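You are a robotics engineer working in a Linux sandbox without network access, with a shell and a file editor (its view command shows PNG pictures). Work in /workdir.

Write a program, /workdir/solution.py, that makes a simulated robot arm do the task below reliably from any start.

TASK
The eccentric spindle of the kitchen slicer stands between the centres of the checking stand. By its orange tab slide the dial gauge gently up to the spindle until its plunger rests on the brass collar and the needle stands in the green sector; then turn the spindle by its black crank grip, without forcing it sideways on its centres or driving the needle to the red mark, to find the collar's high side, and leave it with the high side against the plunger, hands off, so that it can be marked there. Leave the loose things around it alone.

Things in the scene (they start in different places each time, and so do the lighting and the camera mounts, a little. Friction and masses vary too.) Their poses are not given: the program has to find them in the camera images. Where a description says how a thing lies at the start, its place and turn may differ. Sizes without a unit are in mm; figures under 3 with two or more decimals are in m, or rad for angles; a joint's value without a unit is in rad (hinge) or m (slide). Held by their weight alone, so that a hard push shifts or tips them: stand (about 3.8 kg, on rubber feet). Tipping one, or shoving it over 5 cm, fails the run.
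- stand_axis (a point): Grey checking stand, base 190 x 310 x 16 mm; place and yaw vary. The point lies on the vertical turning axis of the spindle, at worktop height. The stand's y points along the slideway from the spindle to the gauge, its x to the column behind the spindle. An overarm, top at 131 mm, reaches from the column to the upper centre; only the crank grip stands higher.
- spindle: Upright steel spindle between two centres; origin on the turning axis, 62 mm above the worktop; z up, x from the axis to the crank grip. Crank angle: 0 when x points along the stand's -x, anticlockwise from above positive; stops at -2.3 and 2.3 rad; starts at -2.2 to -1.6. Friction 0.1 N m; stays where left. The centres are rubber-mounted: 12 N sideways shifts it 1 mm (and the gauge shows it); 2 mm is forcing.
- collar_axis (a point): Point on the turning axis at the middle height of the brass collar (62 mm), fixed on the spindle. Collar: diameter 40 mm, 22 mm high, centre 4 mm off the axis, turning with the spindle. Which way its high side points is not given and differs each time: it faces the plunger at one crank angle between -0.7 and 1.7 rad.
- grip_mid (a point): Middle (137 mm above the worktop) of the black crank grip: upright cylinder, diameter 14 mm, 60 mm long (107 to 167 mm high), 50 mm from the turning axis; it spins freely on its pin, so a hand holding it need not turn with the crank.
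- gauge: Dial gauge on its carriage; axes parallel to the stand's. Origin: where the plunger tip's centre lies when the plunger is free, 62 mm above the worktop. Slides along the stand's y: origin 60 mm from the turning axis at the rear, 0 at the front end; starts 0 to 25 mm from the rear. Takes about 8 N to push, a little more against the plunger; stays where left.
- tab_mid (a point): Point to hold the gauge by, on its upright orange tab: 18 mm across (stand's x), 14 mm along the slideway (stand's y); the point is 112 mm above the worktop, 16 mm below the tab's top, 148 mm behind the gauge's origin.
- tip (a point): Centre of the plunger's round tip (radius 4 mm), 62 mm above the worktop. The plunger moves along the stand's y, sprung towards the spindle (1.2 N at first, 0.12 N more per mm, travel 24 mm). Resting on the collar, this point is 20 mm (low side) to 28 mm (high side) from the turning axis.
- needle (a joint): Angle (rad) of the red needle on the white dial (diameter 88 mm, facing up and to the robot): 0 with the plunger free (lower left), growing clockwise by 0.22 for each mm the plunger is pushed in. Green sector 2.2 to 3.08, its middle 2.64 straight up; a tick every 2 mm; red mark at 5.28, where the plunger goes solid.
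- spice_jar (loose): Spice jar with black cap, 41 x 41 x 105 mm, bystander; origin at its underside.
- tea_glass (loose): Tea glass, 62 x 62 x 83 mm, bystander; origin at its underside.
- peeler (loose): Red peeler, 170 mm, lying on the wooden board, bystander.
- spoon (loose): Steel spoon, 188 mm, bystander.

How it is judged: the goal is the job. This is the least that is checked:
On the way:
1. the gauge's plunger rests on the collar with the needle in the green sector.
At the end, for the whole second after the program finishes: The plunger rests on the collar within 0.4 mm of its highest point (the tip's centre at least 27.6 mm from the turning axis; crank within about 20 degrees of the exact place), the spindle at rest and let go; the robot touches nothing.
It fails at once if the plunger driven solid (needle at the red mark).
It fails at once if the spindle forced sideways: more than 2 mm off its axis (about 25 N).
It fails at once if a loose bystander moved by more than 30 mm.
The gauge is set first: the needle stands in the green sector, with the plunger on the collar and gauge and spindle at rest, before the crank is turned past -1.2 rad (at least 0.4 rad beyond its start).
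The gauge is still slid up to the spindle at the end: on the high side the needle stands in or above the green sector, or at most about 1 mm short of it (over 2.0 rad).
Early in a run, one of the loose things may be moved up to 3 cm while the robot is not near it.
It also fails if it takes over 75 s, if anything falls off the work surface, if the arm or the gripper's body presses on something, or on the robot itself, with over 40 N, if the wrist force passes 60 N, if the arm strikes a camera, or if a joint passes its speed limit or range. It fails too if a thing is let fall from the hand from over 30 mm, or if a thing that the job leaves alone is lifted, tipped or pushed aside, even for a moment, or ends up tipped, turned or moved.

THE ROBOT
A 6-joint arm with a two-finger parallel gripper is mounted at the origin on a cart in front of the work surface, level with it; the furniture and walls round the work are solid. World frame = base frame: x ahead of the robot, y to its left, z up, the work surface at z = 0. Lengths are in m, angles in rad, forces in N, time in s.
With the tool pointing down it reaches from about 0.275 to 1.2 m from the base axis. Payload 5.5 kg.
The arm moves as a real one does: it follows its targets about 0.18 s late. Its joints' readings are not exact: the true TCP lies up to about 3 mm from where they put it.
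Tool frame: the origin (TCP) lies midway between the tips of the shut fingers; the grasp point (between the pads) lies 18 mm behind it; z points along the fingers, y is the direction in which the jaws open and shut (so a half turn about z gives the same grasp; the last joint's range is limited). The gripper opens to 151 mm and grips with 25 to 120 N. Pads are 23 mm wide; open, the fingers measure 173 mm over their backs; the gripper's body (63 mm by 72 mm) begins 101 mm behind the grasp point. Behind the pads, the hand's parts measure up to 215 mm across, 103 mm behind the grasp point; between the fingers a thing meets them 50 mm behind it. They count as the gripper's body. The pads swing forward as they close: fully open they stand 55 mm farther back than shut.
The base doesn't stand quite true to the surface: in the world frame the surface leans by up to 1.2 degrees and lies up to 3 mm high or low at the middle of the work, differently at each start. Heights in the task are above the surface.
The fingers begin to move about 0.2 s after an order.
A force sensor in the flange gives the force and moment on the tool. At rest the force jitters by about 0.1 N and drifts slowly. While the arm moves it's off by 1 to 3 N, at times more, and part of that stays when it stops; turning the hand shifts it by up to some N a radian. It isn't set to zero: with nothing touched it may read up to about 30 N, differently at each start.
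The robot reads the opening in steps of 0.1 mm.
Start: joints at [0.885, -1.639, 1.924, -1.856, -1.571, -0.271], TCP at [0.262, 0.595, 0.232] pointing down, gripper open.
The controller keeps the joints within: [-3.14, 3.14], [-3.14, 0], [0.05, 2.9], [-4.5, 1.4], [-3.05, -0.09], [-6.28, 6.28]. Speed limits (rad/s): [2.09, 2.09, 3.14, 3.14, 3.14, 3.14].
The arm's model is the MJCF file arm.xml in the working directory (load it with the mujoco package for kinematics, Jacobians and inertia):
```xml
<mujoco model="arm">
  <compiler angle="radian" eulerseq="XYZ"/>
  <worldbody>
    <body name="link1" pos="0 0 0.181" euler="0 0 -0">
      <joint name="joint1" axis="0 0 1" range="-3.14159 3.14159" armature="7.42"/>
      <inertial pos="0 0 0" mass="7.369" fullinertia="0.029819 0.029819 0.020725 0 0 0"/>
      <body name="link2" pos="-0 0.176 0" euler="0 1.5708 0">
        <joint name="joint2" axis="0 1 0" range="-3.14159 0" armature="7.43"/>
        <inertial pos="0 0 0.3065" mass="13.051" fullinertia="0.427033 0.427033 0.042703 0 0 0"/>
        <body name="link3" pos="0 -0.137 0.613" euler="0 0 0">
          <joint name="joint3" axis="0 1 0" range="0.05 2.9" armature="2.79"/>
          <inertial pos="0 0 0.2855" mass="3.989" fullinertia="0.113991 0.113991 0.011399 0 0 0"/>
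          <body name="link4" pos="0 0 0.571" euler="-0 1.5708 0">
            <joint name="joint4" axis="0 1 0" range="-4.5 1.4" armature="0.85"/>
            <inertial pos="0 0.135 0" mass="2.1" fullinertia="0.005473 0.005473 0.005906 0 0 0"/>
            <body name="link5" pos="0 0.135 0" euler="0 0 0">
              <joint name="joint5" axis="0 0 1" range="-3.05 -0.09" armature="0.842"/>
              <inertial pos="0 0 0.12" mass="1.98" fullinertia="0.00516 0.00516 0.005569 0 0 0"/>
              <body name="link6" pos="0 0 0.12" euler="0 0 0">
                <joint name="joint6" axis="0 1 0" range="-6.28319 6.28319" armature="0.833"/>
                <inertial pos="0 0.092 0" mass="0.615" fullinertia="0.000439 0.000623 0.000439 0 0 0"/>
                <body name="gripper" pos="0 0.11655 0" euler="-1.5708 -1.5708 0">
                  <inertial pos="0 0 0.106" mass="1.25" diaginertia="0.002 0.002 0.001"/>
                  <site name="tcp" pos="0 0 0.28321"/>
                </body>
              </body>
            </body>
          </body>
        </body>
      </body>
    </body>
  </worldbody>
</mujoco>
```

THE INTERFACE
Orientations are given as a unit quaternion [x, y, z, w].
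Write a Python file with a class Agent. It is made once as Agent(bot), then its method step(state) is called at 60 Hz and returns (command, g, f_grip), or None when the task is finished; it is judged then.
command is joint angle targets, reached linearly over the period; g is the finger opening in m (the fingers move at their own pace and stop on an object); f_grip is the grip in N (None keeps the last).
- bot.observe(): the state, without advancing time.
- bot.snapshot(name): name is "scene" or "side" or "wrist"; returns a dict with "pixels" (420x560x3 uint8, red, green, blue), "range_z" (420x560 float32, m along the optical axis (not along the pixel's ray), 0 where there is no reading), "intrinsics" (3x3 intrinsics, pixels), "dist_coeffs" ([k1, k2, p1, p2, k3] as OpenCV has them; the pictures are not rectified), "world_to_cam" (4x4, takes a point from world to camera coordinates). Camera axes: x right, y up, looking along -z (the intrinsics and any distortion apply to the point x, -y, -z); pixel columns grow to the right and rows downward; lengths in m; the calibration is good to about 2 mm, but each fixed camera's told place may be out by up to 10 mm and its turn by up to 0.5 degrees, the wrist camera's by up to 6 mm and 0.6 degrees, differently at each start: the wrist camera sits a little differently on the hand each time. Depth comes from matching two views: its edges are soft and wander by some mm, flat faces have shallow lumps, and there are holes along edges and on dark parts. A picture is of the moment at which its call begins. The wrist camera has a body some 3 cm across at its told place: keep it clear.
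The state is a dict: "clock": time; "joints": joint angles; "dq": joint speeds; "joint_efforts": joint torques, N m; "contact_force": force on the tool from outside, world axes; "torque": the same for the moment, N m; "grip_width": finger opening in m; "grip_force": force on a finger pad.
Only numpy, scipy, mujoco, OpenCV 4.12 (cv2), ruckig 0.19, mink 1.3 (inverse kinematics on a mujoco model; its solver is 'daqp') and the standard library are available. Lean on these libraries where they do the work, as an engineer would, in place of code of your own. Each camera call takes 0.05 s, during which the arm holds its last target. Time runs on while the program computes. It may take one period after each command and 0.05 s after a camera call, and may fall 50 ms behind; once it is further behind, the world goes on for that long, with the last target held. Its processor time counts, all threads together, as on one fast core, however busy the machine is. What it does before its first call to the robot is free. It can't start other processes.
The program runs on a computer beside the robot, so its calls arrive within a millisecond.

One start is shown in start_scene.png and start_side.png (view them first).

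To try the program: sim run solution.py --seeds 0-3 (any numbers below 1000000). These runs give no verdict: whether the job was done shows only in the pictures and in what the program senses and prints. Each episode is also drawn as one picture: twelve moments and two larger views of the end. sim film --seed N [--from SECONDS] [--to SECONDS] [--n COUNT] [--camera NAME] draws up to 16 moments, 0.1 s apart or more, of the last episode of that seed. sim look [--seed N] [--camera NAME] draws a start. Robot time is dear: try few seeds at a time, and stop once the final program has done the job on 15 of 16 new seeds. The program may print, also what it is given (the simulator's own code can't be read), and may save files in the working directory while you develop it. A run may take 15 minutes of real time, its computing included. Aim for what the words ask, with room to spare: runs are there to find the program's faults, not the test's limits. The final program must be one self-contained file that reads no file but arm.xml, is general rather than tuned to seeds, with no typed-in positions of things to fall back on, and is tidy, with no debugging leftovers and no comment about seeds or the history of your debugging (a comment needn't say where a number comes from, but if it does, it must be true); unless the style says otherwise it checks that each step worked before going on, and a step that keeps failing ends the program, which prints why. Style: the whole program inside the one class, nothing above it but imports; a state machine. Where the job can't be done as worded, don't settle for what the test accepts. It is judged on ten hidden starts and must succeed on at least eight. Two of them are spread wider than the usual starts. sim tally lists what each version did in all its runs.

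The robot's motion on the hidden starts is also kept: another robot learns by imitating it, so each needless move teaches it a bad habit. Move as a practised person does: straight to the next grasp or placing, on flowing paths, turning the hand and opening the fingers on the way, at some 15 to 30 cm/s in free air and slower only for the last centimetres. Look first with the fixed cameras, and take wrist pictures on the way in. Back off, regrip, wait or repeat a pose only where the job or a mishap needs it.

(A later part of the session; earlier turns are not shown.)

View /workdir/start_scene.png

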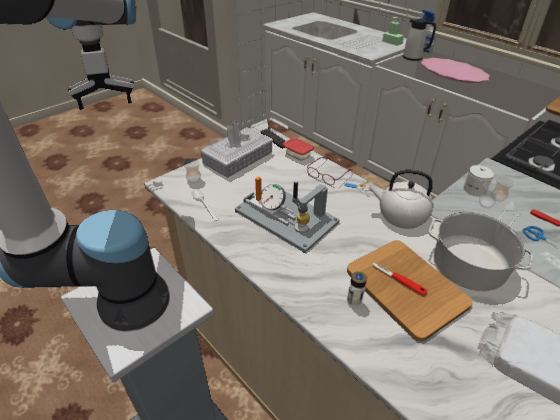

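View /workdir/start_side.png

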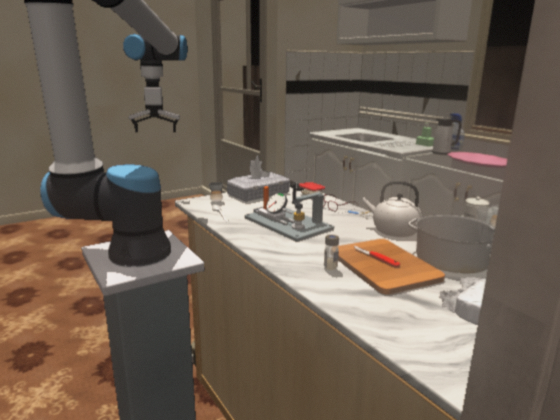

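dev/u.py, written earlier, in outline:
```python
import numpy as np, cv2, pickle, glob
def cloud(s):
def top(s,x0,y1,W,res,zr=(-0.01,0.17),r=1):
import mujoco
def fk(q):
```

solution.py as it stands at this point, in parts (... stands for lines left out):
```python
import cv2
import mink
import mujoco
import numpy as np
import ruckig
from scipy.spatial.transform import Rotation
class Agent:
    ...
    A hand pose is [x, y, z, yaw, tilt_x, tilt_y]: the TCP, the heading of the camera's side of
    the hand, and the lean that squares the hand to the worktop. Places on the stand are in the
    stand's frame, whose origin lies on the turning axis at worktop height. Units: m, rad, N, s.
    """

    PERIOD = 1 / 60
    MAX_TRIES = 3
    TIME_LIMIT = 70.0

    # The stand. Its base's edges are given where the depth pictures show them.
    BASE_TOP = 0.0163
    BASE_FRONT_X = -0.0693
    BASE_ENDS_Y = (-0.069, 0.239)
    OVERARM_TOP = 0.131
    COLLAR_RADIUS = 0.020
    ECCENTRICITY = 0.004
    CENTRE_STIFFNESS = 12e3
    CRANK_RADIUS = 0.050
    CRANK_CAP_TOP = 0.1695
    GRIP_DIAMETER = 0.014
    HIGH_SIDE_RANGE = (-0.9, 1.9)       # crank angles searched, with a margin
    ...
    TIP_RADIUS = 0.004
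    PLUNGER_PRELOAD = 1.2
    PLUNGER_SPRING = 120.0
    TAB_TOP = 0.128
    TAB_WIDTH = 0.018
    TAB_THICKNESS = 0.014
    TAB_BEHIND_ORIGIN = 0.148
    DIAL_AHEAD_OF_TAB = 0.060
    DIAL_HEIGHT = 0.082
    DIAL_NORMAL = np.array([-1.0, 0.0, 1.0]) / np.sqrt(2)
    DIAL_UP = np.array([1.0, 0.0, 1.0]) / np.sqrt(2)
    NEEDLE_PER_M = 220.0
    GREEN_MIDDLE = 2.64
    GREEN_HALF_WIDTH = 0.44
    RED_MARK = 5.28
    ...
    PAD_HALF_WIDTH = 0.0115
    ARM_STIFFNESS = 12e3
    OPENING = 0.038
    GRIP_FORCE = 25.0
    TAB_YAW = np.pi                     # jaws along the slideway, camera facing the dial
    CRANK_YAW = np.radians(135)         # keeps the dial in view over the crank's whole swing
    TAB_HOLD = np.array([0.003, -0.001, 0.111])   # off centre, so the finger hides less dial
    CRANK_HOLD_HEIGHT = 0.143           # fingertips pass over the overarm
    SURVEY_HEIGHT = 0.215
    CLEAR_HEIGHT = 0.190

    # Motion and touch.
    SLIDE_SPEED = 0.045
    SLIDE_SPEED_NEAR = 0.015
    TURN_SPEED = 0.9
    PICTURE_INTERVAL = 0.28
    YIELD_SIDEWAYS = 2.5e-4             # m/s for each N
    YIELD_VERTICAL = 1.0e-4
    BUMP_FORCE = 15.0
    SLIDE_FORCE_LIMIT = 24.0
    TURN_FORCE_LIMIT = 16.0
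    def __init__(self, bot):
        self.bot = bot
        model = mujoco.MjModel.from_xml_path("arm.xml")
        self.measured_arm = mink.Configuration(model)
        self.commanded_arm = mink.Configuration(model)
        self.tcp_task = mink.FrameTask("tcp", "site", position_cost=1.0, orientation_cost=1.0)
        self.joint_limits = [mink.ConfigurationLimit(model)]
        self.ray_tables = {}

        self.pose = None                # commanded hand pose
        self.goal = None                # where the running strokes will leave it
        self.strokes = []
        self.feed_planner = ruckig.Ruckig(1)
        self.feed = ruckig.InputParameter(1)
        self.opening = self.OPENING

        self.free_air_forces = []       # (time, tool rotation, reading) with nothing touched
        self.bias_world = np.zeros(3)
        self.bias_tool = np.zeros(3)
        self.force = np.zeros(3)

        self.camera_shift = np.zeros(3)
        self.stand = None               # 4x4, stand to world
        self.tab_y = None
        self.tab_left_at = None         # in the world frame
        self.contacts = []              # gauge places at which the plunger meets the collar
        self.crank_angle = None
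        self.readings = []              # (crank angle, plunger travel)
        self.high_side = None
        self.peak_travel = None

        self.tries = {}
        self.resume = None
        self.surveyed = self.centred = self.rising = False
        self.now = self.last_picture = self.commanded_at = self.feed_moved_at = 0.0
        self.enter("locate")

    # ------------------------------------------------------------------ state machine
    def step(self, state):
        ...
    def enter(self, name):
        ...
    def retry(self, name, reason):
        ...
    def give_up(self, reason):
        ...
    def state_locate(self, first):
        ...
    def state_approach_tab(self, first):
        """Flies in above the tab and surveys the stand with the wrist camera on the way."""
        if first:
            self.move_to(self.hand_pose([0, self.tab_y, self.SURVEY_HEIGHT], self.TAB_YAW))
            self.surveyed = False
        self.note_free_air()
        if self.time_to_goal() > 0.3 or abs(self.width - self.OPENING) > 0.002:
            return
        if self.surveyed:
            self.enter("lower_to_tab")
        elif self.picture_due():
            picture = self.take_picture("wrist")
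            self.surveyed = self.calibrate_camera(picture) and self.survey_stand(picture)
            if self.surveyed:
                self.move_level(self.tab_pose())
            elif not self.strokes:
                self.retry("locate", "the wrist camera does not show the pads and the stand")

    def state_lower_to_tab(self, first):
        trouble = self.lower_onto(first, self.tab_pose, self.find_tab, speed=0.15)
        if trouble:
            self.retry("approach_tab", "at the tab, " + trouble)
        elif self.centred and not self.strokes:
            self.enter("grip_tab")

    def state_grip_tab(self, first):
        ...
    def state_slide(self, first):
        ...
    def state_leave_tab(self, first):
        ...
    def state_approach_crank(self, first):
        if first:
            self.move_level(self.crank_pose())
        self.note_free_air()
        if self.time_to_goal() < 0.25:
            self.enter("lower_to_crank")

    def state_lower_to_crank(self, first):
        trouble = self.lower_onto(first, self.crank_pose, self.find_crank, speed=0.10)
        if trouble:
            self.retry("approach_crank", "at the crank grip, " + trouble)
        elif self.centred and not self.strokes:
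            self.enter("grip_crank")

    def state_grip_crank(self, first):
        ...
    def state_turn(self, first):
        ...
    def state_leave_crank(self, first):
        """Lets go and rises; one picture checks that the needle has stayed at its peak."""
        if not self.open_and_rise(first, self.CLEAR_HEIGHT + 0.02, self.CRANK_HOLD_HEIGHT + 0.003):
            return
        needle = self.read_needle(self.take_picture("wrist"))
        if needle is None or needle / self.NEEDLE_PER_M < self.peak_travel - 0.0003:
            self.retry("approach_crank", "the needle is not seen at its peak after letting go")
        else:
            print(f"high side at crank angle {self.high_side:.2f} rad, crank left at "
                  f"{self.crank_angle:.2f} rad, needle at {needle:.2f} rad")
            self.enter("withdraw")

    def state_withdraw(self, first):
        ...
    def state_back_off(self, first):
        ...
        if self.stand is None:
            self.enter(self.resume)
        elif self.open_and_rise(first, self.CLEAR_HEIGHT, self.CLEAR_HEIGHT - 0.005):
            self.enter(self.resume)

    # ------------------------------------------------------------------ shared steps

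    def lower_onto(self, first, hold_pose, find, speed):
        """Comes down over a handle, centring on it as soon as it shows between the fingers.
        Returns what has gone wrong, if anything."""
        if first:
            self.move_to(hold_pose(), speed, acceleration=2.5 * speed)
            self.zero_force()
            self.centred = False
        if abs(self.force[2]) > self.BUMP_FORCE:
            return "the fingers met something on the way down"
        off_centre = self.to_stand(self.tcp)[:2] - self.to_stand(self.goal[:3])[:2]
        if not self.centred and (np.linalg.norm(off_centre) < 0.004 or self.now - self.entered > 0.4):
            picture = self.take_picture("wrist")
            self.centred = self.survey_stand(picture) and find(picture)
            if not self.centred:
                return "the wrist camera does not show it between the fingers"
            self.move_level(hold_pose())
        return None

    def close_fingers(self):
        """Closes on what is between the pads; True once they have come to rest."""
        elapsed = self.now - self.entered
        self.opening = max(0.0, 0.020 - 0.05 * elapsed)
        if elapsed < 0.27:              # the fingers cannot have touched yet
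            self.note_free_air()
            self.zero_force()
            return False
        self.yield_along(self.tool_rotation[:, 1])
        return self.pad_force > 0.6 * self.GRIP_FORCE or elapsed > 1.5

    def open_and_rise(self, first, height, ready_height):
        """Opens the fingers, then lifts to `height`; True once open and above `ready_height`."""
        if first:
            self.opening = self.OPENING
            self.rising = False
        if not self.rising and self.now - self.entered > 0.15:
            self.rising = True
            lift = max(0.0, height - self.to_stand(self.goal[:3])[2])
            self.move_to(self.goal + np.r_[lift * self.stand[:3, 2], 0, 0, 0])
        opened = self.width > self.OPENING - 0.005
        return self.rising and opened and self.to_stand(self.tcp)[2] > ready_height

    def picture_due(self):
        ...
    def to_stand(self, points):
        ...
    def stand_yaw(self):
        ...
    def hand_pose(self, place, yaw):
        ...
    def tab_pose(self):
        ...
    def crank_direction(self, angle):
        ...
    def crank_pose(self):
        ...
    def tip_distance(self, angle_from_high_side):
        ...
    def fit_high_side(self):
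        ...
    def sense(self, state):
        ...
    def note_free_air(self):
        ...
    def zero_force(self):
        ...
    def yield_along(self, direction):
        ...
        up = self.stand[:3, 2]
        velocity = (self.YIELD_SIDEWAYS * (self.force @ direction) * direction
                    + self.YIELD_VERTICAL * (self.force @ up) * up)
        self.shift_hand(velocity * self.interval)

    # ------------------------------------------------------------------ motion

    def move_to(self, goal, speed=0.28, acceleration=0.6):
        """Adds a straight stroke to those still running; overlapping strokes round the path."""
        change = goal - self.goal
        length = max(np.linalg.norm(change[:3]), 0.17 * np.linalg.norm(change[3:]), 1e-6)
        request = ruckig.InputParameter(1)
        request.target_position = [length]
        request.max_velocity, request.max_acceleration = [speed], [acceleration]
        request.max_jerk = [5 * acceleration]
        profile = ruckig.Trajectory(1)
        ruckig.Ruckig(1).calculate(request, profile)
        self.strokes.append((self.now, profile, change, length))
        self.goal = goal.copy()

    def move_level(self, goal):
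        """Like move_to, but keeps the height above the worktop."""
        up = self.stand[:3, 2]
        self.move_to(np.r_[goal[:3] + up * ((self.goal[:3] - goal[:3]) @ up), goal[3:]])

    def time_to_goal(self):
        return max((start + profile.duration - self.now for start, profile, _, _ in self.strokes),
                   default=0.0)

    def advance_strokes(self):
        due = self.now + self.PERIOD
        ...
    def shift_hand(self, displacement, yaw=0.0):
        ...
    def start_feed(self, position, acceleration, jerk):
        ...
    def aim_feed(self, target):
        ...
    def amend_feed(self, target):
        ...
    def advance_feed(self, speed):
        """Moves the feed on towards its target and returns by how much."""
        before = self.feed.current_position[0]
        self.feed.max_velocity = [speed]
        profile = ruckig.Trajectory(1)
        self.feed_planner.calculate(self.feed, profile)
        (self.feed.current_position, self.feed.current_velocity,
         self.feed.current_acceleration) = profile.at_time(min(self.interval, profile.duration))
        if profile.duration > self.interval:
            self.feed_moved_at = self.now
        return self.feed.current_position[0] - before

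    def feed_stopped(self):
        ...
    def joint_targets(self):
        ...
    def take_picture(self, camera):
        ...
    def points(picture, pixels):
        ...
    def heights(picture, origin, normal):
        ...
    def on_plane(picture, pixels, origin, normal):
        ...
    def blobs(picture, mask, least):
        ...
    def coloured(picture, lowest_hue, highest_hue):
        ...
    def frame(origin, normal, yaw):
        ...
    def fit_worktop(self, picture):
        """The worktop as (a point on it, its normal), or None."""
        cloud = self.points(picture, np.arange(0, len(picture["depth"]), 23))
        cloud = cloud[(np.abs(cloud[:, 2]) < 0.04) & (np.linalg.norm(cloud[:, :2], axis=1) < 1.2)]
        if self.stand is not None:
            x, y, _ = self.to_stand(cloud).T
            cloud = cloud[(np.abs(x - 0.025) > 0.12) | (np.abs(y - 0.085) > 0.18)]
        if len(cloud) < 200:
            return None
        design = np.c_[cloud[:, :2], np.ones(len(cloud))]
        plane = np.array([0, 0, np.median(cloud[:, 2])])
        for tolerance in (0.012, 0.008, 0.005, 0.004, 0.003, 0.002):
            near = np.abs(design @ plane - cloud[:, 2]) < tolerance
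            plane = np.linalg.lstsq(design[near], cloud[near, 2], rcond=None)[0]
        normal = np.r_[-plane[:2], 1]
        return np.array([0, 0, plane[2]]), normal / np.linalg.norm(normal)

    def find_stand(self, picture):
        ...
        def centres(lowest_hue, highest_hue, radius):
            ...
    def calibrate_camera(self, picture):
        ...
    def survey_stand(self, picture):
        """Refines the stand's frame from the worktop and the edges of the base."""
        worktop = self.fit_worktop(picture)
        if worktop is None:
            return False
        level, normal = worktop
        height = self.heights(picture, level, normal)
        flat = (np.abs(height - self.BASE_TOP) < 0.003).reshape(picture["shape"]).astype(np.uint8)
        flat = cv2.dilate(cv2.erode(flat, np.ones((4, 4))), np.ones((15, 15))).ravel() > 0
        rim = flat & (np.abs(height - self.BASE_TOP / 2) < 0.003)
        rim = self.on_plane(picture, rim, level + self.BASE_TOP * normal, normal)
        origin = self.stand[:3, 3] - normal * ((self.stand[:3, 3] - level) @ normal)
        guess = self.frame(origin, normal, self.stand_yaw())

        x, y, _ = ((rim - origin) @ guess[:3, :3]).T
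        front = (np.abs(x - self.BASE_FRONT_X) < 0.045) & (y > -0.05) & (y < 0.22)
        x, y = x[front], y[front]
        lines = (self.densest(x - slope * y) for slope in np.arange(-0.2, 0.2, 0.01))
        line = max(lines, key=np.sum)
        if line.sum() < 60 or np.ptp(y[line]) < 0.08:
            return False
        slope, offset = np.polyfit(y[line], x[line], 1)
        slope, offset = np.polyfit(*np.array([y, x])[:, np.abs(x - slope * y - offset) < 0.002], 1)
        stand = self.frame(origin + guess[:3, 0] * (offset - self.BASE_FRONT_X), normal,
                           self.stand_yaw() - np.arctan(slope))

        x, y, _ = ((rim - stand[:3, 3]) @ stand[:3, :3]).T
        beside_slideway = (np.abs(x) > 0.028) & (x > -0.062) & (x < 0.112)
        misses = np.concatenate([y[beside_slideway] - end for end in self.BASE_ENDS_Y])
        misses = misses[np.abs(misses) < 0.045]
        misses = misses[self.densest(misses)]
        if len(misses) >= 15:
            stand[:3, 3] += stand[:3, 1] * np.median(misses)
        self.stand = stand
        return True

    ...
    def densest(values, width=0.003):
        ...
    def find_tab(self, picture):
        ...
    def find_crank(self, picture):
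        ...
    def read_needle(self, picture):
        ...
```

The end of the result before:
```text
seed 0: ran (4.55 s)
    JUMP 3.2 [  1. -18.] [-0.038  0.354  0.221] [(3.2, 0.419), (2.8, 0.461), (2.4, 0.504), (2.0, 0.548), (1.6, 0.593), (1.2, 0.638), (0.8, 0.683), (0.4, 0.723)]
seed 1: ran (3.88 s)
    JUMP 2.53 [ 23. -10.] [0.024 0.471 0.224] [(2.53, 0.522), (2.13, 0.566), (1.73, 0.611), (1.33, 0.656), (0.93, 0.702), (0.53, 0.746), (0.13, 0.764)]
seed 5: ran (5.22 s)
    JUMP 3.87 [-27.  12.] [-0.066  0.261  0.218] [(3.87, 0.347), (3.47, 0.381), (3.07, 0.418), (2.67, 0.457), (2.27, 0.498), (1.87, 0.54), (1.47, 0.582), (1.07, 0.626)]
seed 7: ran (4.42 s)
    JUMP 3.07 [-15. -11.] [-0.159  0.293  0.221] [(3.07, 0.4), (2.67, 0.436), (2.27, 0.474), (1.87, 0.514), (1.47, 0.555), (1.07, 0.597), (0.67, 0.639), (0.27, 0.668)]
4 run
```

```bash
cd /workdir; cat > dev/watch3.py <<'E'
import sys; sys.path.insert(0,'/workdir')
import solution, numpy as np
class Agent(solution.Agent):
    ref=None; nxt=0
    def step(s,st):
        s.sense(st)
        if s.now>=s.nxt:
            s.nxt=s.now+.12; s.stand=None
            S=s.find_stand(s.take_picture('scene'))
            if s.ref is None:
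                s.ref=s.stand=S; s.move_to(s.pose+[.03,-.17,0,.5,0,0])
            d=S[:2,3]-s.ref[:2,3]
            if np.linalg.norm(d)>.006: print('JUMP',round(s.now,2),(d*1e3).round()); return None
        if s.now>7: print('no jump'); return None
        s.advance_strokes()
        return s.joint_targets(),.038,None
E
sim run dev/watch3.py --seeds 2,3,5,8-24 | grep -E "JUMP|jump|ran|rror" | paste - -
```

```text
seed 2: ran (2.55 s)	    JUMP 1.2 [12. 13.]
seed 3: ran (3.22 s)	    JUMP 1.87 [21. -7.]
seed 5: ran (5.22 s)	    JUMP 3.87 [-27.  12.]
seed 8: ran (2.55 s)	    JUMP 1.2 [17.  2.]
seed 9: ran (2.68 s)	    JUMP 1.33 [20. 10.]
seed 10: ran (4.68 s)	    JUMP 3.33 [  8. -20.]
seed 11: ran (4.28 s)	    JUMP 2.93 [-5. 26.]
seed 12: ran (3.62 s)	    JUMP 2.27 [-13.  12.]
seed 13: ran (2.28 s)	    JUMP 0.93 [ -6. -27.]
seed 14: ran (3.62 s)	    JUMP 2.27 [21. -5.]
seed 15: ran (5.22 s)	    JUMP 3.87 [20. 17.]
seed 16: ran (2.02 s)	    JUMP 0.67 [ -7. -16.]
seed 17: ran (4.68 s)	    JUMP 3.33 [  0. -17.]
seed 18: ran (3.08 s)	    JUMP 1.73 [ 2. 30.]
seed 19: ran (4.68 s)	    JUMP 3.33 [20. 11.]
seed 20: ran (3.35 s)	    JUMP 2.0 [  1. -25.]
seed 21: ran (3.88 s)	    JUMP 2.53 [ 16. -27.]
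seed 22: ran (5.22 s)	    JUMP 3.87 [18. -9.]
seed 23: ran (2.55 s)	    JUMP 1.2 [ 11. -23.]
seed 24: ran (3.08 s)	    JUMP 1.73 [-11. -28.]
```

```bash
cd /workdir; python - <<'E'
s=open('solution.py').read()
def rep(a,b):
    global s
    assert s.count(a)==1,a
    s=s.replace(a,b)
rep('''        if first:
            self.move_to(self.hand_pose([0, self.tab_y, self.SURVEY_HEIGHT], self.TAB_YAW))
            self.surveyed = False
        self.note_free_air()
        if self.time_to_goal() > 0.3 or abs(self.width - self.OPENING) > 0.002:
            return
        if self.surveyed:
            self.enter("lower_to_tab")
        elif self.picture_due():
''','''        if first:
            if self.scene_settled_at is None:
                self.scene_settled_at = self.now + self.UNSETTLED_TIME
            self.move_to(self.hand_pose([0, self.tab_y, self.SURVEY_HEIGHT], self.TAB_YAW),
                         least_time=self.scene_settled_at - 0.6 - self.now)
            self.surveyed = False
        self.note_free_air()
        fingers_ready = abs(self.width - self.OPENING) < 0.002
        if self.surveyed:
            if self.time_to_goal() < 0.3 and self.now > self.scene_settled_at - 0.6:
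                self.enter("lower_to_tab")
        elif self.time_to_goal() < 0.45 and fingers_ready and self.picture_due():
''')
rep('''        """Flies in above the tab and surveys the stand with the wrist camera on the way."""''',
'''        """Flies in above the tab, surveying the stand with the wrist camera on the way. The flight
        is paced so that the last look at the tab falls after the stand can have been moved."""''')
rep("self.lower_onto(first, self.tab_pose, self.find_tab, speed=0.15)","self.lower_onto(first, self.tab_pose, self.find_tab, self.TAB_LOOK_HEIGHT)")
rep("self.lower_onto(first, self.crank_pose, self.find_crank, speed=0.10)","self.lower_onto(first, self.crank_pose, self.find_crank, self.CRANK_LOOK_HEIGHT)")
i=s.index('    def lower_onto');j=s.index('    def close_fingers')
s=s[:i]+'''    def lower_onto(self, first, hold_pose, find, look_height):
        """Comes down over a handle, but below `look_height` only once a picture has shown it
        between the fingers. Returns what has gone wrong, if anything."""
        if first:
            self.move_vertically(look_height, speed=0.12, acceleration=0.3)
            self.zero_force()
            self.centred = False
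        if abs(self.force[2]) > self.BUMP_FORCE:
            return "the fingers met something on the way down"
        off_centre = np.linalg.norm((self.to_stand(self.tcp) - self.to_stand(self.goal[:3]))[:2])
        if self.centred or off_centre > 0.005 or self.now < self.scene_settled_at:
            return None
        if self.picture_due():
            picture = self.take_picture("wrist")
            self.centred = self.survey_stand(picture) and find(picture)
            if not (self.centred or self.strokes):
                return "the wrist camera does not show it between the fingers"
            if self.centred or np.linalg.norm((hold_pose() - self.goal)[:2]) > 0.005:
                self.move_level(hold_pose())
            if self.centred:
                self.move_to(hold_pose(), speed=0.12, acceleration=0.3)
        return None

'''+s[j:]
rep('''            lift = max(0.0, height - self.to_stand(self.goal[:3])[2])
            self.move_to(self.goal + np.r_[lift * self.stand[:3, 2], 0, 0, 0])
''','''            self.move_vertically(max(height, self.to_stand(self.goal[:3])[2]))
''')
rep("def move_to(self, goal, speed=0.28, acceleration=0.6):","def move_to(self, goal, speed=0.28, acceleration=0.6, least_time=0.0):")
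rep('''        profile = ruckig.Trajectory(1)
        ruckig.Ruckig(1)''','''        request.minimum_duration = max(least_time, 0.0)
        profile = ruckig.Trajectory(1)
        ruckig.Ruckig(1)''')
rep('''    def time_to_goal''','''    def move_vertically(self, height, **pace):
        rise = height - self.to_stand(self.goal[:3])[2]
        self.move_to(self.goal + np.r_[rise * self.stand[:3, 2], 0, 0, 0], **pace)

    def time_to_goal''')
rep("    CLEAR_HEIGHT = 0.190\n","    CLEAR_HEIGHT = 0.192\n    TAB_LOOK_HEIGHT = 0.168\n    CRANK_LOOK_HEIGHT = 0.182\n")
rep("    TIME_LIMIT = 70.0\n","    TIME_LIMIT = 70.0\n    UNSETTLED_TIME = 4.3                # for this long after the arm sets off, the stand may be moved\n")
rep("        self.tries = {}\n","        self.scene_settled_at = None\n        self.tries = {}\n")
rep("(np.abs(x - self.BASE_FRONT_X) < 0.045)","(np.abs(x - self.BASE_FRONT_X) < 0.065)")
rep("np.abs(misses) < 0.045","np.abs(misses) < 0.065")
open('solution.py','w').write(s)
E
python - <<'E'
import ruckig
for L,T in ((.45,3.7),(.7,3.7),(1e-6,0)):
    r=ruckig.InputParameter(1);r.target_position=[L];r.max_velocity=[.28];r.max_acceleration=[.6];r.max_jerk=[3];r.minimum_duration=T
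    t=ruckig.Trajectory(1);print(ruckig.Ruckig(1).calculate(r,t),t.duration,[round(t.at_time(t.duration*i/12)[1][0],3) for i in range(13)])
E
sim run dev/rec.py --seeds 5,15,22,12 | grep -v drawn
```

```text
seed 5: ran (18.58 s)
  peaks (forces smoothed over 0.04 s; joint_speed as a share of its limit): {'wrist_N': 11.58, 'joint_speed': 0.43}
  printed:
    gauge set: needle at 2.67 rad
    high side at crank angle 0.80 rad, crank left at 0.79 rad, needle at 4.38 rad
    locate@0.00 approach_tab@0.00 lower_to_tab@3.77 grip_tab@5.47 slide@5.87 leave_tab@8.37 approach_crank@9.05 lower_to_crank@10.45 grip_crank@11.58 turn@11.98 leave_crank@16.13 withdraw@16.58 done@17.28
      grip_tab [1.8 4.4 5.7]  slide [ 4.4 11.7  8.3]  leave_tab [ 1.6 11.8  3.4]  grip_crank [1.4 0.2 1.4]  turn [5.8 4.9 3.9]  leave_crank [2.6 2.7 2.4]
     shift [-4.2 -0.3  0. ] b [ 1.4 -1.9  0. ] maxcpu 0.139 stand [ 0.44  -0.025 -0.002] -16.0
     th0 -2.19 misfit mm 0.065 peak 4.386
    /workdir/data/run_1799218394283585745.pkl
seed 15: ran (18.27 s)
  peaks (forces smoothed over 0.04 s; joint_speed as a share of its limit): {'wrist_N': 12.81, 'joint_speed': 0.43}
  printed:
    gauge set: needle at 2.59 rad
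    high side at crank angle 1.35 rad, crank left at 1.33 rad, needle at 4.35 rad
    locate@0.00 approach_tab@0.00 lower_to_tab@3.77 grip_tab@5.48 slide@5.88 leave_tab@7.95 approach_crank@8.65 lower_to_crank@9.87 grip_crank@11.02 turn@11.42 leave_crank@15.80 withdraw@16.30 done@16.97
      grip_tab [2.8 6.7 6.5]  slide [ 5.2 11.9  9.8]  leave_tab [ 1.4 12.5  3.4]  grip_crank [2.1 0.9 1.4]  turn [4.8 5.3 3.1]  leave_crank [3.2 1.5 4.2]
     shift [-0.9  6.7  0. ] b [ 1.7 -0.1  0. ] maxcpu 0.141 stand [ 0.624 -0.109  0.001] -7.4
     th0 -1.88 misfit mm 0.058 peak 4.338
    /workdir/data/run_1799218438946400611.pkl
seed 22: ran (15.87 s, 0.05 s of it while the program computed)
  peaks (forces smoothed over 0.04 s; joint_speed as a share of its limit): {'wrist_N': 10.99, 'joint_speed': 0.43}
  printed:
    gauge set: needle at 2.59 rad
    high side at crank angle -0.66 rad, crank left at -0.75 rad, needle at 3.24 rad
    locate@0.00 approach_tab@0.00 lower_to_tab@3.77 grip_tab@5.47 slide@5.87 leave_tab@7.72 approach_crank@8.42 lower_to_crank@9.67 grip_crank@10.82 turn@11.22 leave_crank@13.37 withdraw@13.83 done@14.52
      grip_tab [1.2 5.5 5. ]  slide [ 4.9 11.1  8.9]  leave_tab [ 1.2 11.4  3.5]  grip_crank [0.8 0.2 1.3]  turn [4.3 4.8 3.8]  leave_crank [2.6 3.3 2.4]
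     shift [1.1 0.3 0. ] b [-1.  -0.7  0. ] maxcpu 0.135 stand [ 0.539 -0.041 -0.003] 10.9
     th0 -1.94 misfit mm 0.055 peak 3.252
    /workdir/data/run_1799218371241057097.pkl
seed 12: ran (18.3 s)
  peaks (forces smoothed over 0.04 s; joint_speed as a share of its limit): {'wrist_N': 12.02, 'joint_speed': 0.41}
  printed:
    gauge set: needle at 2.64 rad
    high side at crank angle 1.16 rad, crank left at 1.15 rad, needle at 4.38 rad
    locate@0.00 approach_tab@0.00 lower_to_tab@3.77 grip_tab@5.47 slide@5.87 leave_tab@7.98 approach_crank@8.67 lower_to_crank@9.95 grip_crank@11.10 turn@11.50 leave_crank@15.85 withdraw@16.32 done@17.00
      grip_tab [1.8 6.9 4.7]  slide [ 4.2 10.8  8.5]  leave_tab [ 1.4 10.8  4.6]  grip_crank [1.1 0.6 1.2]  turn [5.3 5.2 4.1]  leave_crank [4.2 1.9 2.2]
     shift [-2.7  1.8  0. ] b [-0.9 -1.2  0. ] maxcpu 0.202 stand [ 0.411 -0.122  0.006] -37.9
     th0 -2.01 misfit mm 0.063 peak 4.39
    /workdir/data/run_1799218383591939225.pkl
4 run
Traceback (most recent call last):
  File "<stdin>", line 1, in <module>
ImportError: libstdc++.so.6: cannot open shared object file: No such file or directory
```

```bash
cd /workdir/dev; python - <<'E'
from u import *
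ims=[]
for f in sorted(glob.glob('../data/run_*'))[-4:]:
    d=pickle.load(open(f,'rb'));t=np.array([l['st']['clock'] for l in d['log']]);P=np.array([l['tcp'] for l in d['log']])
    v=np.linalg.norm(np.diff(P,axis=0),axis=1)/np.diff(t);im=np.full((300,1750,3),255,np.uint8)
    for s in range(18):cv2.line(im,(s*100,0),(s*100,300),(220,)*3)
    for s in range(4):cv2.line(im,(0,299-s*100),(1750,299-s*100),(180,)*3)
    cv2.polylines(im,[np.c_[t[1:]*100,299-v*1000].astype(np.int32)],0,(0,0,200),2);cv2.polylines(im,[np.c_[t*100,299-P[:,2]*1000].astype(np.int32)],0,(200,0,0),1)
    for p in d['pics']:cv2.circle(im,(int(p['st']['clock']*100),8),3,(0,150,0),-1)
    ims.append(im); print(np.percentile([l['cpu'] for l in d['log']],[50,95,99]))
cv2.imwrite('../pics/a.png',np.vstack(ims))
E
ls -t ../pics | head -5; cp $(ls -t ../pics/film*_12.png | head -1) ../pics/b.png
```

View /workdir/pics/a.png

View /workdir/pics/b.png

```text
[0.0015 0.0061 0.0435]
[0.0016 0.0053 0.0438]
[0.0016 0.0054 0.0432]
[0.0015 0.0049 0.0448]
a.png
film_64_22.png
film_64_15.png
film_64_12.png
film_64_5.png
```

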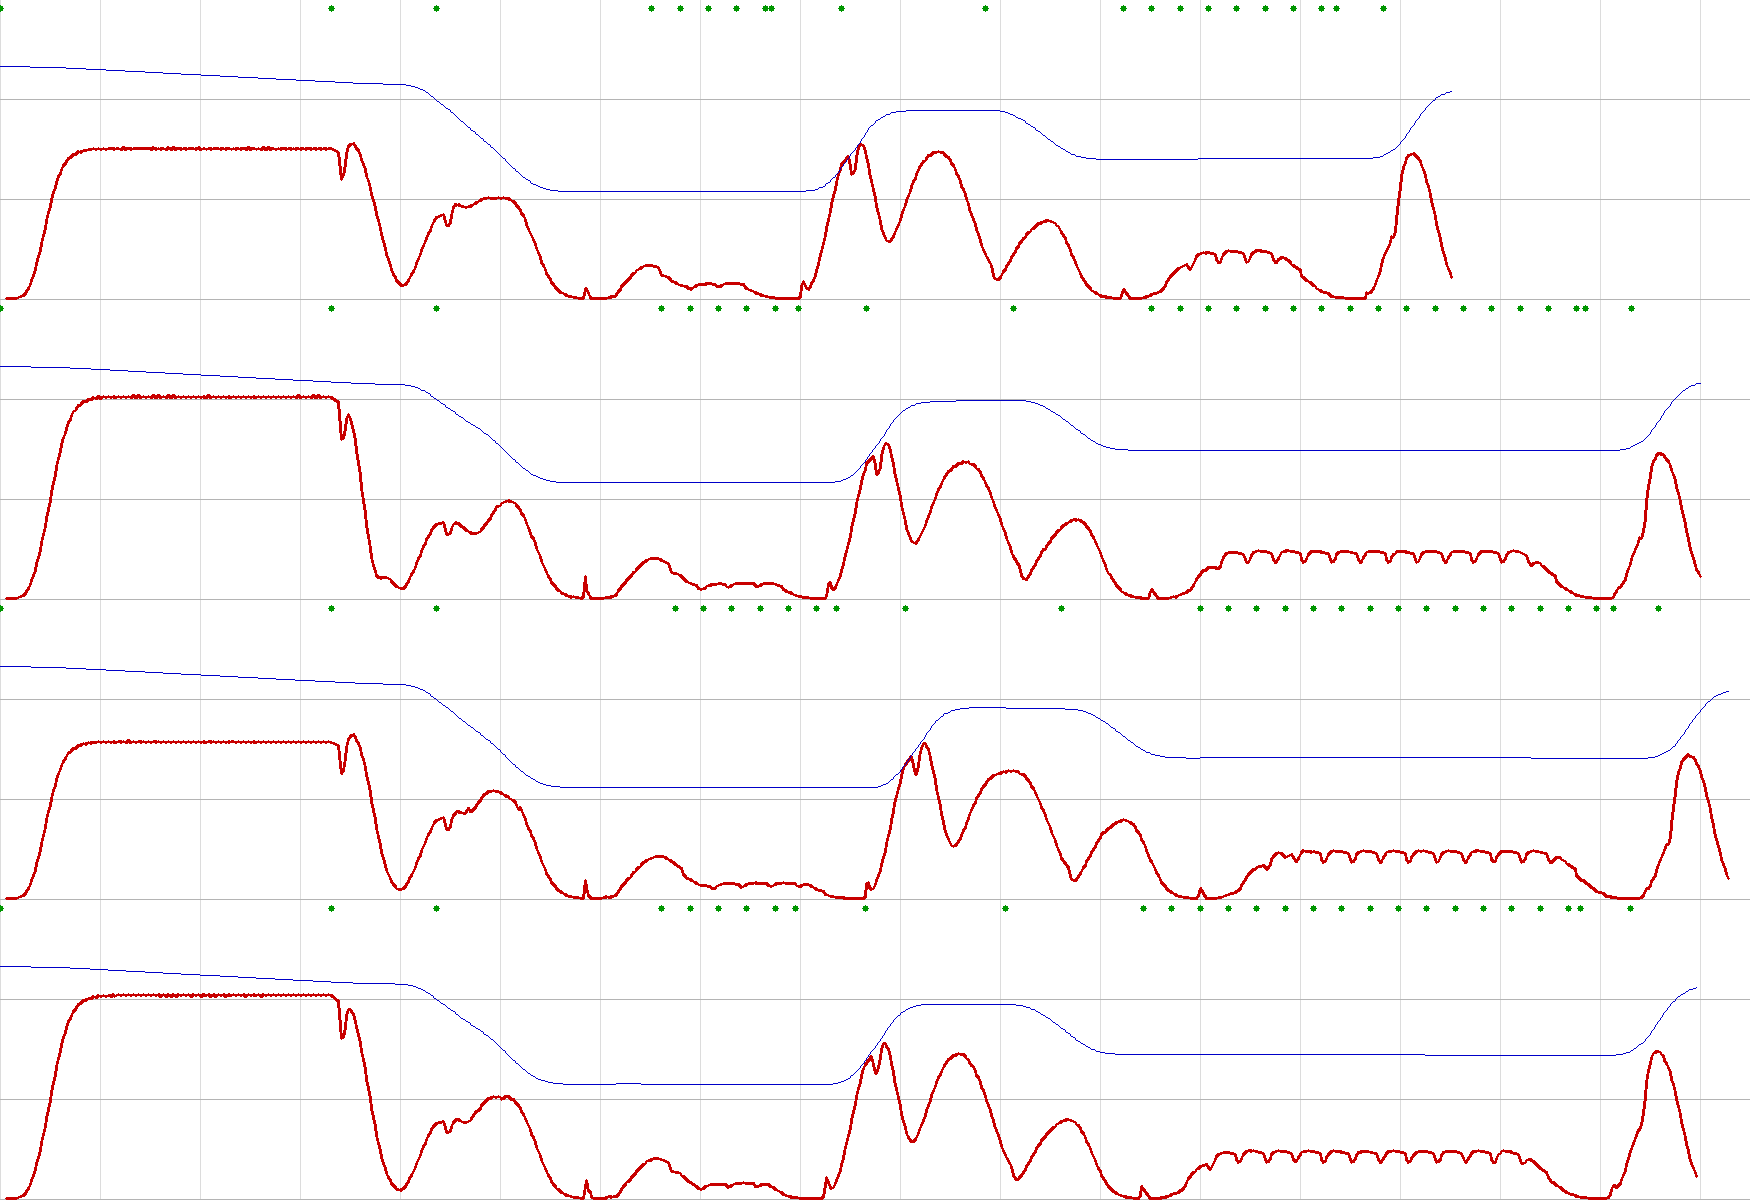

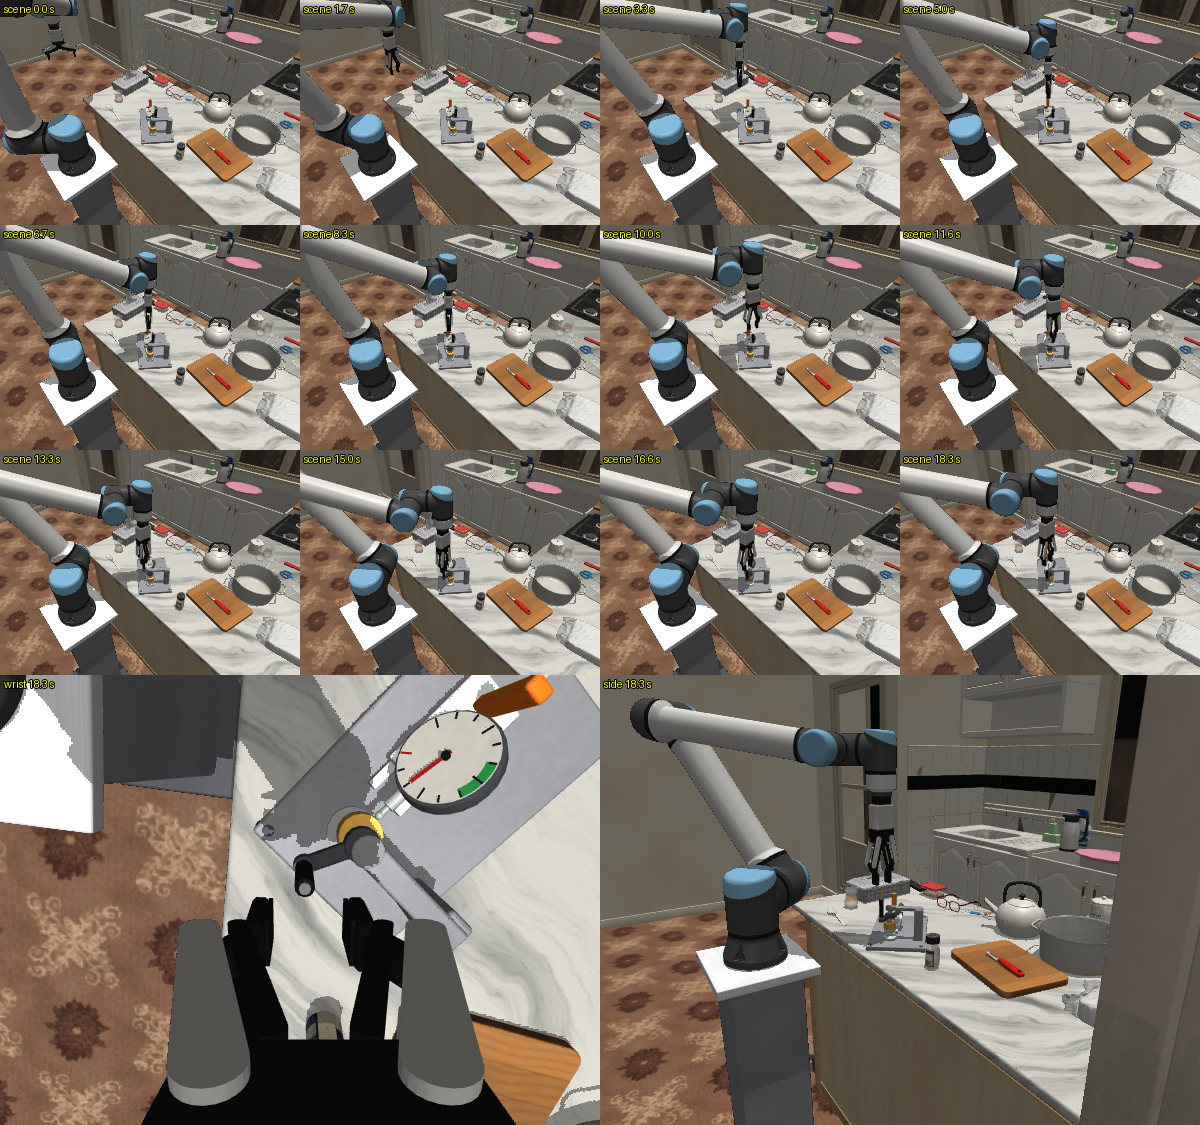

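```bash
cd /workdir; python - <<'E'
s=open('solution.py').read()
def rep(a,b):
    global s
    assert s.count(a)==1,a
    s=s.replace(a,b)
rep("least_time=self.scene_settled_at - 0.6 - self.now","least_time=self.scene_settled_at - 0.45 - self.now")
rep("if self.time_to_goal() < 0.3 and self.now > self.scene_settled_at - 0.6:","if self.time_to_goal() < 0.55 and self.now > self.scene_settled_at - 0.8:")
rep("elif self.time_to_goal() < 0.45 and","elif self.time_to_goal() < 0.55 and")
rep("if self.time_to_goal() < 0.25:","if self.time_to_goal() < 0.5:")
rep("CLEAR_HEIGHT = 0.192","CLEAR_HEIGHT = 0.203")
rep("TAB_LOOK_HEIGHT = 0.168","TAB_LOOK_HEIGHT = 0.165")
rep("self.CLEAR_HEIGHT + 0.02, self.CRANK","self.SURVEY_HEIGHT, self.CRANK")
rep('''        cloud = cloud[(np.abs(cloud[:, 2]) < 0.04) & (np.linalg.norm(cloud[:, :2], axis=1) < 1.2)]
''','''        reach = np.linalg.norm(cloud[:, :2], axis=1)
        cloud = cloud[(np.abs(cloud[:, 2]) < 0.04) & (reach > 0.25) & (reach < 1.2)]
''')
rep('''        self.free_air_forces = [] ''','''        self.tcp = self.tool_rotation = self.raw_force = None
        self.width = self.pad_force = 0.0
        self.interval = self.PERIOD     # time since the last command
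        self.free_air_forces = [] ''')
open('solution.py','w').write(s)
E
sed -n 1,345p solution.py; sim run solution.py --seeds 100-103
```

```text
import cv2
import mink
import mujoco
import numpy as np
import ruckig
from scipy.spatial.transform import Rotation


class Agent:
    """Sets the dial gauge on the spindle's collar, then cranks the high side to the plunger.

    States, in their usual order:
        locate, approach_tab, lower_to_tab, grip_tab, slide, leave_tab,
        approach_crank, lower_to_crank, grip_crank, turn, leave_crank, withdraw, done.
    A step that goes wrong passes through back_off and is tried again.

    A hand pose is [x, y, z, yaw, tilt_x, tilt_y]: the TCP, the heading of the camera's side of
    the hand, and the lean that squares the hand to the worktop. Places on the stand are in the
    stand's frame, whose origin lies on the turning axis at worktop height. Units: m, rad, N, s.
    """

    PERIOD = 1 / 60
    MAX_TRIES = 3
    TIME_LIMIT = 70.0
    UNSETTLED_TIME = 4.3                # for this long after the arm sets off, the stand may be moved

    # The stand. Its base's edges are given where the depth pictures show them.
    BASE_TOP = 0.0163
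    BASE_FRONT_X = -0.0693
    BASE_ENDS_Y = (-0.069, 0.239)
    OVERARM_TOP = 0.131
    COLLAR_RADIUS = 0.020
    ECCENTRICITY = 0.004
    CENTRE_STIFFNESS = 12e3
    CRANK_RADIUS = 0.050
    CRANK_CAP_TOP = 0.1695
    GRIP_DIAMETER = 0.014
    HIGH_SIDE_RANGE = (-0.9, 1.9)       # crank angles searched, with a margin

    # The gauge.
    TIP_RADIUS = 0.004
    PLUNGER_PRELOAD = 1.2
    PLUNGER_SPRING = 120.0
    TAB_TOP = 0.128
    TAB_WIDTH = 0.018
    TAB_THICKNESS = 0.014
    TAB_BEHIND_ORIGIN = 0.148
    DIAL_AHEAD_OF_TAB = 0.060
    DIAL_HEIGHT = 0.082
    DIAL_NORMAL = np.array([-1.0, 0.0, 1.0]) / np.sqrt(2)
    DIAL_UP = np.array([1.0, 0.0, 1.0]) / np.sqrt(2)
    NEEDLE_PER_M = 220.0
    GREEN_MIDDLE = 2.64
    GREEN_HALF_WIDTH = 0.44
    RED_MARK = 5.28

    # The hand.
    PAD_HALF_WIDTH = 0.0115
    ARM_STIFFNESS = 12e3
    OPENING = 0.038
    GRIP_FORCE = 25.0
    TAB_YAW = np.pi                     # jaws along the slideway, camera facing the dial
    CRANK_YAW = np.radians(135)         # keeps the dial in view over the crank's whole swing
    TAB_HOLD = np.array([0.003, -0.001, 0.111])   # off centre, so the finger hides less dial
    CRANK_HOLD_HEIGHT = 0.143           # fingertips pass over the overarm
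    SURVEY_HEIGHT = 0.215
    CLEAR_HEIGHT = 0.203
    TAB_LOOK_HEIGHT = 0.165
    CRANK_LOOK_HEIGHT = 0.182

    # Motion and touch.
    SLIDE_SPEED = 0.045
    SLIDE_SPEED_NEAR = 0.015
    TURN_SPEED = 0.9
    PICTURE_INTERVAL = 0.28
    YIELD_SIDEWAYS = 2.5e-4             # m/s for each N
    YIELD_VERTICAL = 1.0e-4
    BUMP_FORCE = 15.0
    SLIDE_FORCE_LIMIT = 24.0
    TURN_FORCE_LIMIT = 16.0

    def __init__(self, bot):
        self.bot = bot
        model = mujoco.MjModel.from_xml_path("arm.xml")
        self.measured_arm = mink.Configuration(model)
        self.commanded_arm = mink.Configuration(model)
        self.tcp_task = mink.FrameTask("tcp", "site", position_cost=1.0, orientation_cost=1.0)
        self.joint_limits = [mink.ConfigurationLimit(model)]
        self.ray_tables = {}

        self.pose = None                # commanded hand pose
        self.goal = None                # where the running strokes will leave it
        self.strokes = []
        self.feed_planner = ruckig.Ruckig(1)
        self.feed = ruckig.InputParameter(1)
        self.opening = self.OPENING

        self.tcp = self.tool_rotation = self.raw_force = None
        self.width = self.pad_force = 0.0
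        self.interval = self.PERIOD     # time since the last command
        self.free_air_forces = []       # (time, tool rotation, reading) with nothing touched
        self.bias_world = np.zeros(3)
        self.bias_tool = np.zeros(3)
        self.force = np.zeros(3)

        self.camera_shift = np.zeros(3)
        self.stand = None               # 4x4, stand to world
        self.tab_y = None
        self.tab_left_at = None         # in the world frame
        self.contacts = []              # gauge places at which the plunger meets the collar
        self.crank_angle = None
        self.readings = []              # (crank angle, plunger travel)
        self.high_side = None
        self.peak_travel = None

        self.scene_settled_at = None
        self.tries = {}
        self.resume = None
        self.surveyed = self.centred = self.rising = False
        self.now = self.last_picture = self.commanded_at = self.feed_moved_at = 0.0
        self.enter("locate")

    # ------------------------------------------------------------------ state machine

    def step(self, state):
        self.sense(state)
        if self.now > self.TIME_LIMIT and self.state not in ("back_off", "done"):
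            self.give_up("out of time in " + self.state)
        first, self.fresh = self.fresh, False
        getattr(self, "state_" + self.state)(first)
        if self.state == "done":
            return None
        self.advance_strokes()
        return self.joint_targets(), self.opening, self.GRIP_FORCE

    def enter(self, name):
        self.state, self.fresh, self.entered = name, True, self.now

    def retry(self, name, reason):
        """Lets go, lifts clear and takes up state `name` again, unless it keeps failing."""
        self.tries[name] = self.tries.get(name, 0) + 1
        if self.tries[name] >= self.MAX_TRIES:
            self.give_up(reason)
            return
        print(f"trying again: {reason}")
        self.resume = name
        self.enter("back_off")

    def give_up(self, reason):
        print(f"FAILED: {reason}")
        self.resume = "done"
        self.enter("back_off")

    def state_locate(self, first):
        for camera in ("scene", "side"):
            self.stand = self.find_stand(self.take_picture(camera))
            if self.stand is not None:
                self.enter("approach_tab")
                return
        self.retry("locate", "the fixed cameras do not show the stand")

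    def state_approach_tab(self, first):
        """Flies in above the tab, surveying the stand with the wrist camera on the way. The flight
        is paced so that the last look at the tab falls after the stand can have been moved."""
        if first:
            if self.scene_settled_at is None:
                self.scene_settled_at = self.now + self.UNSETTLED_TIME
            self.move_to(self.hand_pose([0, self.tab_y, self.SURVEY_HEIGHT], self.TAB_YAW),
                         least_time=self.scene_settled_at - 0.45 - self.now)
            self.surveyed = False
        self.note_free_air()
        fingers_ready = abs(self.width - self.OPENING) < 0.002
        if self.surveyed:
            if self.time_to_goal() < 0.55 and self.now > self.scene_settled_at - 0.8:
                self.enter("lower_to_tab")
        elif self.time_to_goal() < 0.55 and fingers_ready and self.picture_due():
            picture = self.take_picture("wrist")
            self.surveyed = self.calibrate_camera(picture) and self.survey_stand(picture)
            if self.surveyed:
                self.move_level(self.tab_pose())
            elif not self.strokes:
                self.retry("locate", "the wrist camera does not show the pads and the stand")

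    def state_lower_to_tab(self, first):
        trouble = self.lower_onto(first, self.tab_pose, self.find_tab, self.TAB_LOOK_HEIGHT)
        if trouble:
            self.retry("approach_tab", "at the tab, " + trouble)
        elif self.centred and not self.strokes:
            self.enter("grip_tab")

    def state_grip_tab(self, first):
        if not self.close_fingers():
            return
        if abs(self.width - self.TAB_THICKNESS) < 0.003:
            self.enter("slide")
        else:
            self.retry("approach_tab", "the fingers did not close on the tab")

    def state_slide(self, first):
        """Slides the gauge in. Each needle reading tells where the plunger met the collar."""
        nearest_tip = self.tip_distance(np.pi)
        farthest_tip = self.tip_distance(0.0)
        wanted_travel = self.GREEN_MIDDLE / self.NEEDLE_PER_M
        self.tab_y = self.to_stand(self.tcp)[1]
        origin = self.tab_y - self.TAB_BEHIND_ORIGIN
        if first:
            self.start_feed(origin, acceleration=0.12, jerk=1.0)
            self.feed.target_position = [nearest_tip - wanted_travel - 0.002]
            self.contacts = []
        near = self.feed.current_position[0] < farthest_tip + 0.006
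        moved = self.advance_feed(self.SLIDE_SPEED_NEAR if near else self.SLIDE_SPEED)
        self.shift_hand(self.stand[:3, 1] * moved)
        self.yield_along(self.stand[:3, 0])
        if np.linalg.norm(self.force) > self.SLIDE_FORCE_LIMIT:
            self.retry("approach_tab", "the gauge is too hard to slide")
            return

        stopped = self.feed_stopped()
        if origin > farthest_tip + 0.001 or not (stopped or self.picture_due()):
            return
        needle = self.read_needle(self.take_picture("wrist"))
        if needle is not None and needle > 0.25:
            self.contacts.append(origin + needle / self.NEEDLE_PER_M)
        if not self.contacts:
            if stopped:
                self.retry("approach_tab", "the needle was not seen to move")
            return
        excess = origin - (np.median(self.contacts) - wanted_travel)
        if stopped and abs(excess) < 0.001:
            self.tab_left_at = self.tcp
            self.enter("leave_tab")
        elif stopped:
            self.aim_feed(self.feed.current_position[0] - excess)
        else:
            self.amend_feed(origin - excess - self.force @ self.stand[:3, 1] / self.ARM_STIFFNESS)

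    def state_leave_tab(self, first):
        """Lets go and rises; one picture checks the gauge's setting and finds the crank."""
        if not self.open_and_rise(first, self.CLEAR_HEIGHT, self.TAB_TOP + 0.006):
            return
        if not self.picture_due():
            return
        picture = self.take_picture("wrist")
        needle = self.read_needle(picture)
        if needle is None or abs(needle - self.GREEN_MIDDLE) > 0.8 * self.GREEN_HALF_WIDTH:
            self.retry("approach_tab", "the needle does not stand well inside the green sector")
        elif self.survey_stand(picture) and self.find_crank(picture):
            print(f"gauge set: needle at {needle:.2f} rad")
            self.readings = [(self.crank_angle, needle / self.NEEDLE_PER_M)]
            self.enter("approach_crank")
        elif not self.strokes:
            self.retry("leave_tab", "the wrist camera does not show the crank")

    def state_approach_crank(self, first):
        if first:
            self.move_level(self.crank_pose())
        self.note_free_air()
        if self.time_to_goal() < 0.5:
            self.enter("lower_to_crank")

    def state_lower_to_crank(self, first):
        trouble = self.lower_onto(first, self.crank_pose, self.find_crank, self.CRANK_LOOK_HEIGHT)
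        if trouble:
            self.retry("approach_crank", "at the crank grip, " + trouble)
        elif self.centred and not self.strokes:
            self.enter("grip_crank")

    def state_grip_crank(self, first):
        if not self.close_fingers():
            return
        if abs(self.width - self.GRIP_DIAMETER) < 0.003:
            self.enter("turn")
        else:
            self.retry("approach_crank", "the fingers did not close on the crank grip")

    def state_turn(self, first):
        """Turns the crank, yielding to sideways force, until the needle's rise tops out."""
        if first:
            self.tab_y = self.to_stand(self.tab_left_at)[1]
            self.start_feed(self.crank_angle, acceleration=2.0, jerk=12.0)
            self.fit_high_side()
            self.aim_feed(self.high_side)
        before = self.feed.current_position[0]
        load = np.linalg.norm(self.force)
        turned = self.advance_feed(self.TURN_SPEED * np.interp(load, [7.0, 12.0], [1.0, 0.2]))
        outward = self.crank_direction(before + turned)
        yaw_to_go = self.stand_yaw() + self.CRANK_YAW - self.pose[3]
        self.shift_hand(self.CRANK_RADIUS * (outward - self.crank_direction(before)),
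                        np.clip(yaw_to_go, -0.25 * abs(turned), 0.25 * abs(turned)))
        self.yield_along(outward)
        arm = (self.tcp - self.pose[:3] + self.CRANK_RADIUS * outward) @ self.stand[:3, :3]
        self.crank_angle = np.arctan2(-arm[1], -arm[0])
        if load > self.TURN_FORCE_LIMIT:
            self.retry("approach_crank", "the crank pushes back too hard")
            return

        stopped = self.feed_stopped()
        if not (stopped or self.picture_due()):
            return
        angle = self.crank_angle
        spindle_shift = -self.force @ self.stand[:3, 1] / self.CENTRE_STIFFNESS
        needle = self.read_needle(self.take_picture("wrist"))
        if needle is not None:
            if needle > self.RED_MARK - 0.4:
                self.give_up("the needle is nearing the red mark")
                return
            self.readings.append((angle, needle / self.NEEDLE_PER_M - spindle_shift))
        if abs(angle - self.readings[-1][0]) > 1.0:
            self.give_up("the needle cannot be read while turning")
        elif self.fit_high_side() > 0.0005:
            self.give_up("the needle does not follow the collar")
        elif stopped and abs(angle - self.high_side) < 0.1:
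            self.enter("leave_crank")
        elif stopped:
            self.aim_feed(self.feed.current_position[0] + self.high_side - angle)
        else:
            self.amend_feed(self.high_side)

    def state_leave_crank(self, first):
        """Lets go and rises; one picture checks that the needle has stayed at its peak."""
        if not self.open_and_rise(first, self.SURVEY_HEIGHT, self.CRANK_HOLD_HEIGHT + 0.003):
            return
        needle = self.read_needle(self.take_picture("wrist"))
        if needle is None or needle / self.NEEDLE_PER_M < self.peak_travel - 0.0003:
            self.retry("approach_crank", "the needle is not seen at its peak after letting go")
        else:
            print(f"high side at crank angle {self.high_side:.2f} rad, crank left at "
                  f"{self.crank_angle:.2f} rad, needle at {needle:.2f} rad")
            self.enter("withdraw")

    def state_withdraw(self, first):
        if not self.strokes and np.linalg.norm(self.tcp - self.goal[:3]) < 0.002:
            self.enter("done")

    def state_back_off(self, first):
        if first:
            self.strokes, self.goal = [], np.r_[self.tcp, self.pose[3:]]
        if self.stand is None:
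            self.enter(self.resume)
        elif self.open_and_rise(first, self.CLEAR_HEIGHT, self.CLEAR_HEIGHT - 0.005):
            self.enter(self.resume)

    # ------------------------------------------------------------------ shared steps

    def lower_onto(self, first, hold_pose, find, look_height):
seed 100: ran (17.3 s)
  peaks (forces smoothed over 0.04 s; joint_speed as a share of its limit): {'wrist_N': 11.91, 'joint_speed': 0.36}
  printed:
    gauge set: needle at 2.65 rad
    high side at crank angle 0.26 rad, crank left at 0.24 rad, needle at 3.85 rad
seed 101: ran (16.32 s)
  peaks (forces smoothed over 0.04 s; joint_speed as a share of its limit): {'wrist_N': 12.45, 'joint_speed': 0.45}
  printed:
    gauge set: needle at 2.60 rad
    high side at crank angle -0.52 rad, crank left at -0.55 rad, needle at 3.48 rad
seed 102: ran (17.42 s)
  peaks (forces smoothed over 0.04 s; joint_speed as a share of its limit): {'wrist_N': 11.85, 'joint_speed': 0.42}
  printed:
    gauge set: needle at 2.60 rad
    high side at crank angle 0.59 rad, crank left at 0.61 rad, needle at 4.12 rad
seed 103: ran (22.85 s)
  peaks (forces smoothed over 0.04 s; joint_speed as a share of its limit): {'wrist_N': 12.27, 'joint_speed': 0.38}
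  printed:
    trying again: the needle does not stand well inside the green sector
    gauge set: needle at 2.77 rad
    high side at crank angle 1.48 rad, crank left at 1.48 rad, needle at 4.49 rad
seed 100 drawn, picture: /workdir/pics/film_68_100.png
seed 101 drawn, picture: /workdir/pics/film_68_101.png
seed 102 drawn, picture: /workdir/pics/film_68_102.png
seed 103 drawn, picture: /workdir/pics/film_68_103.png
4 run
```

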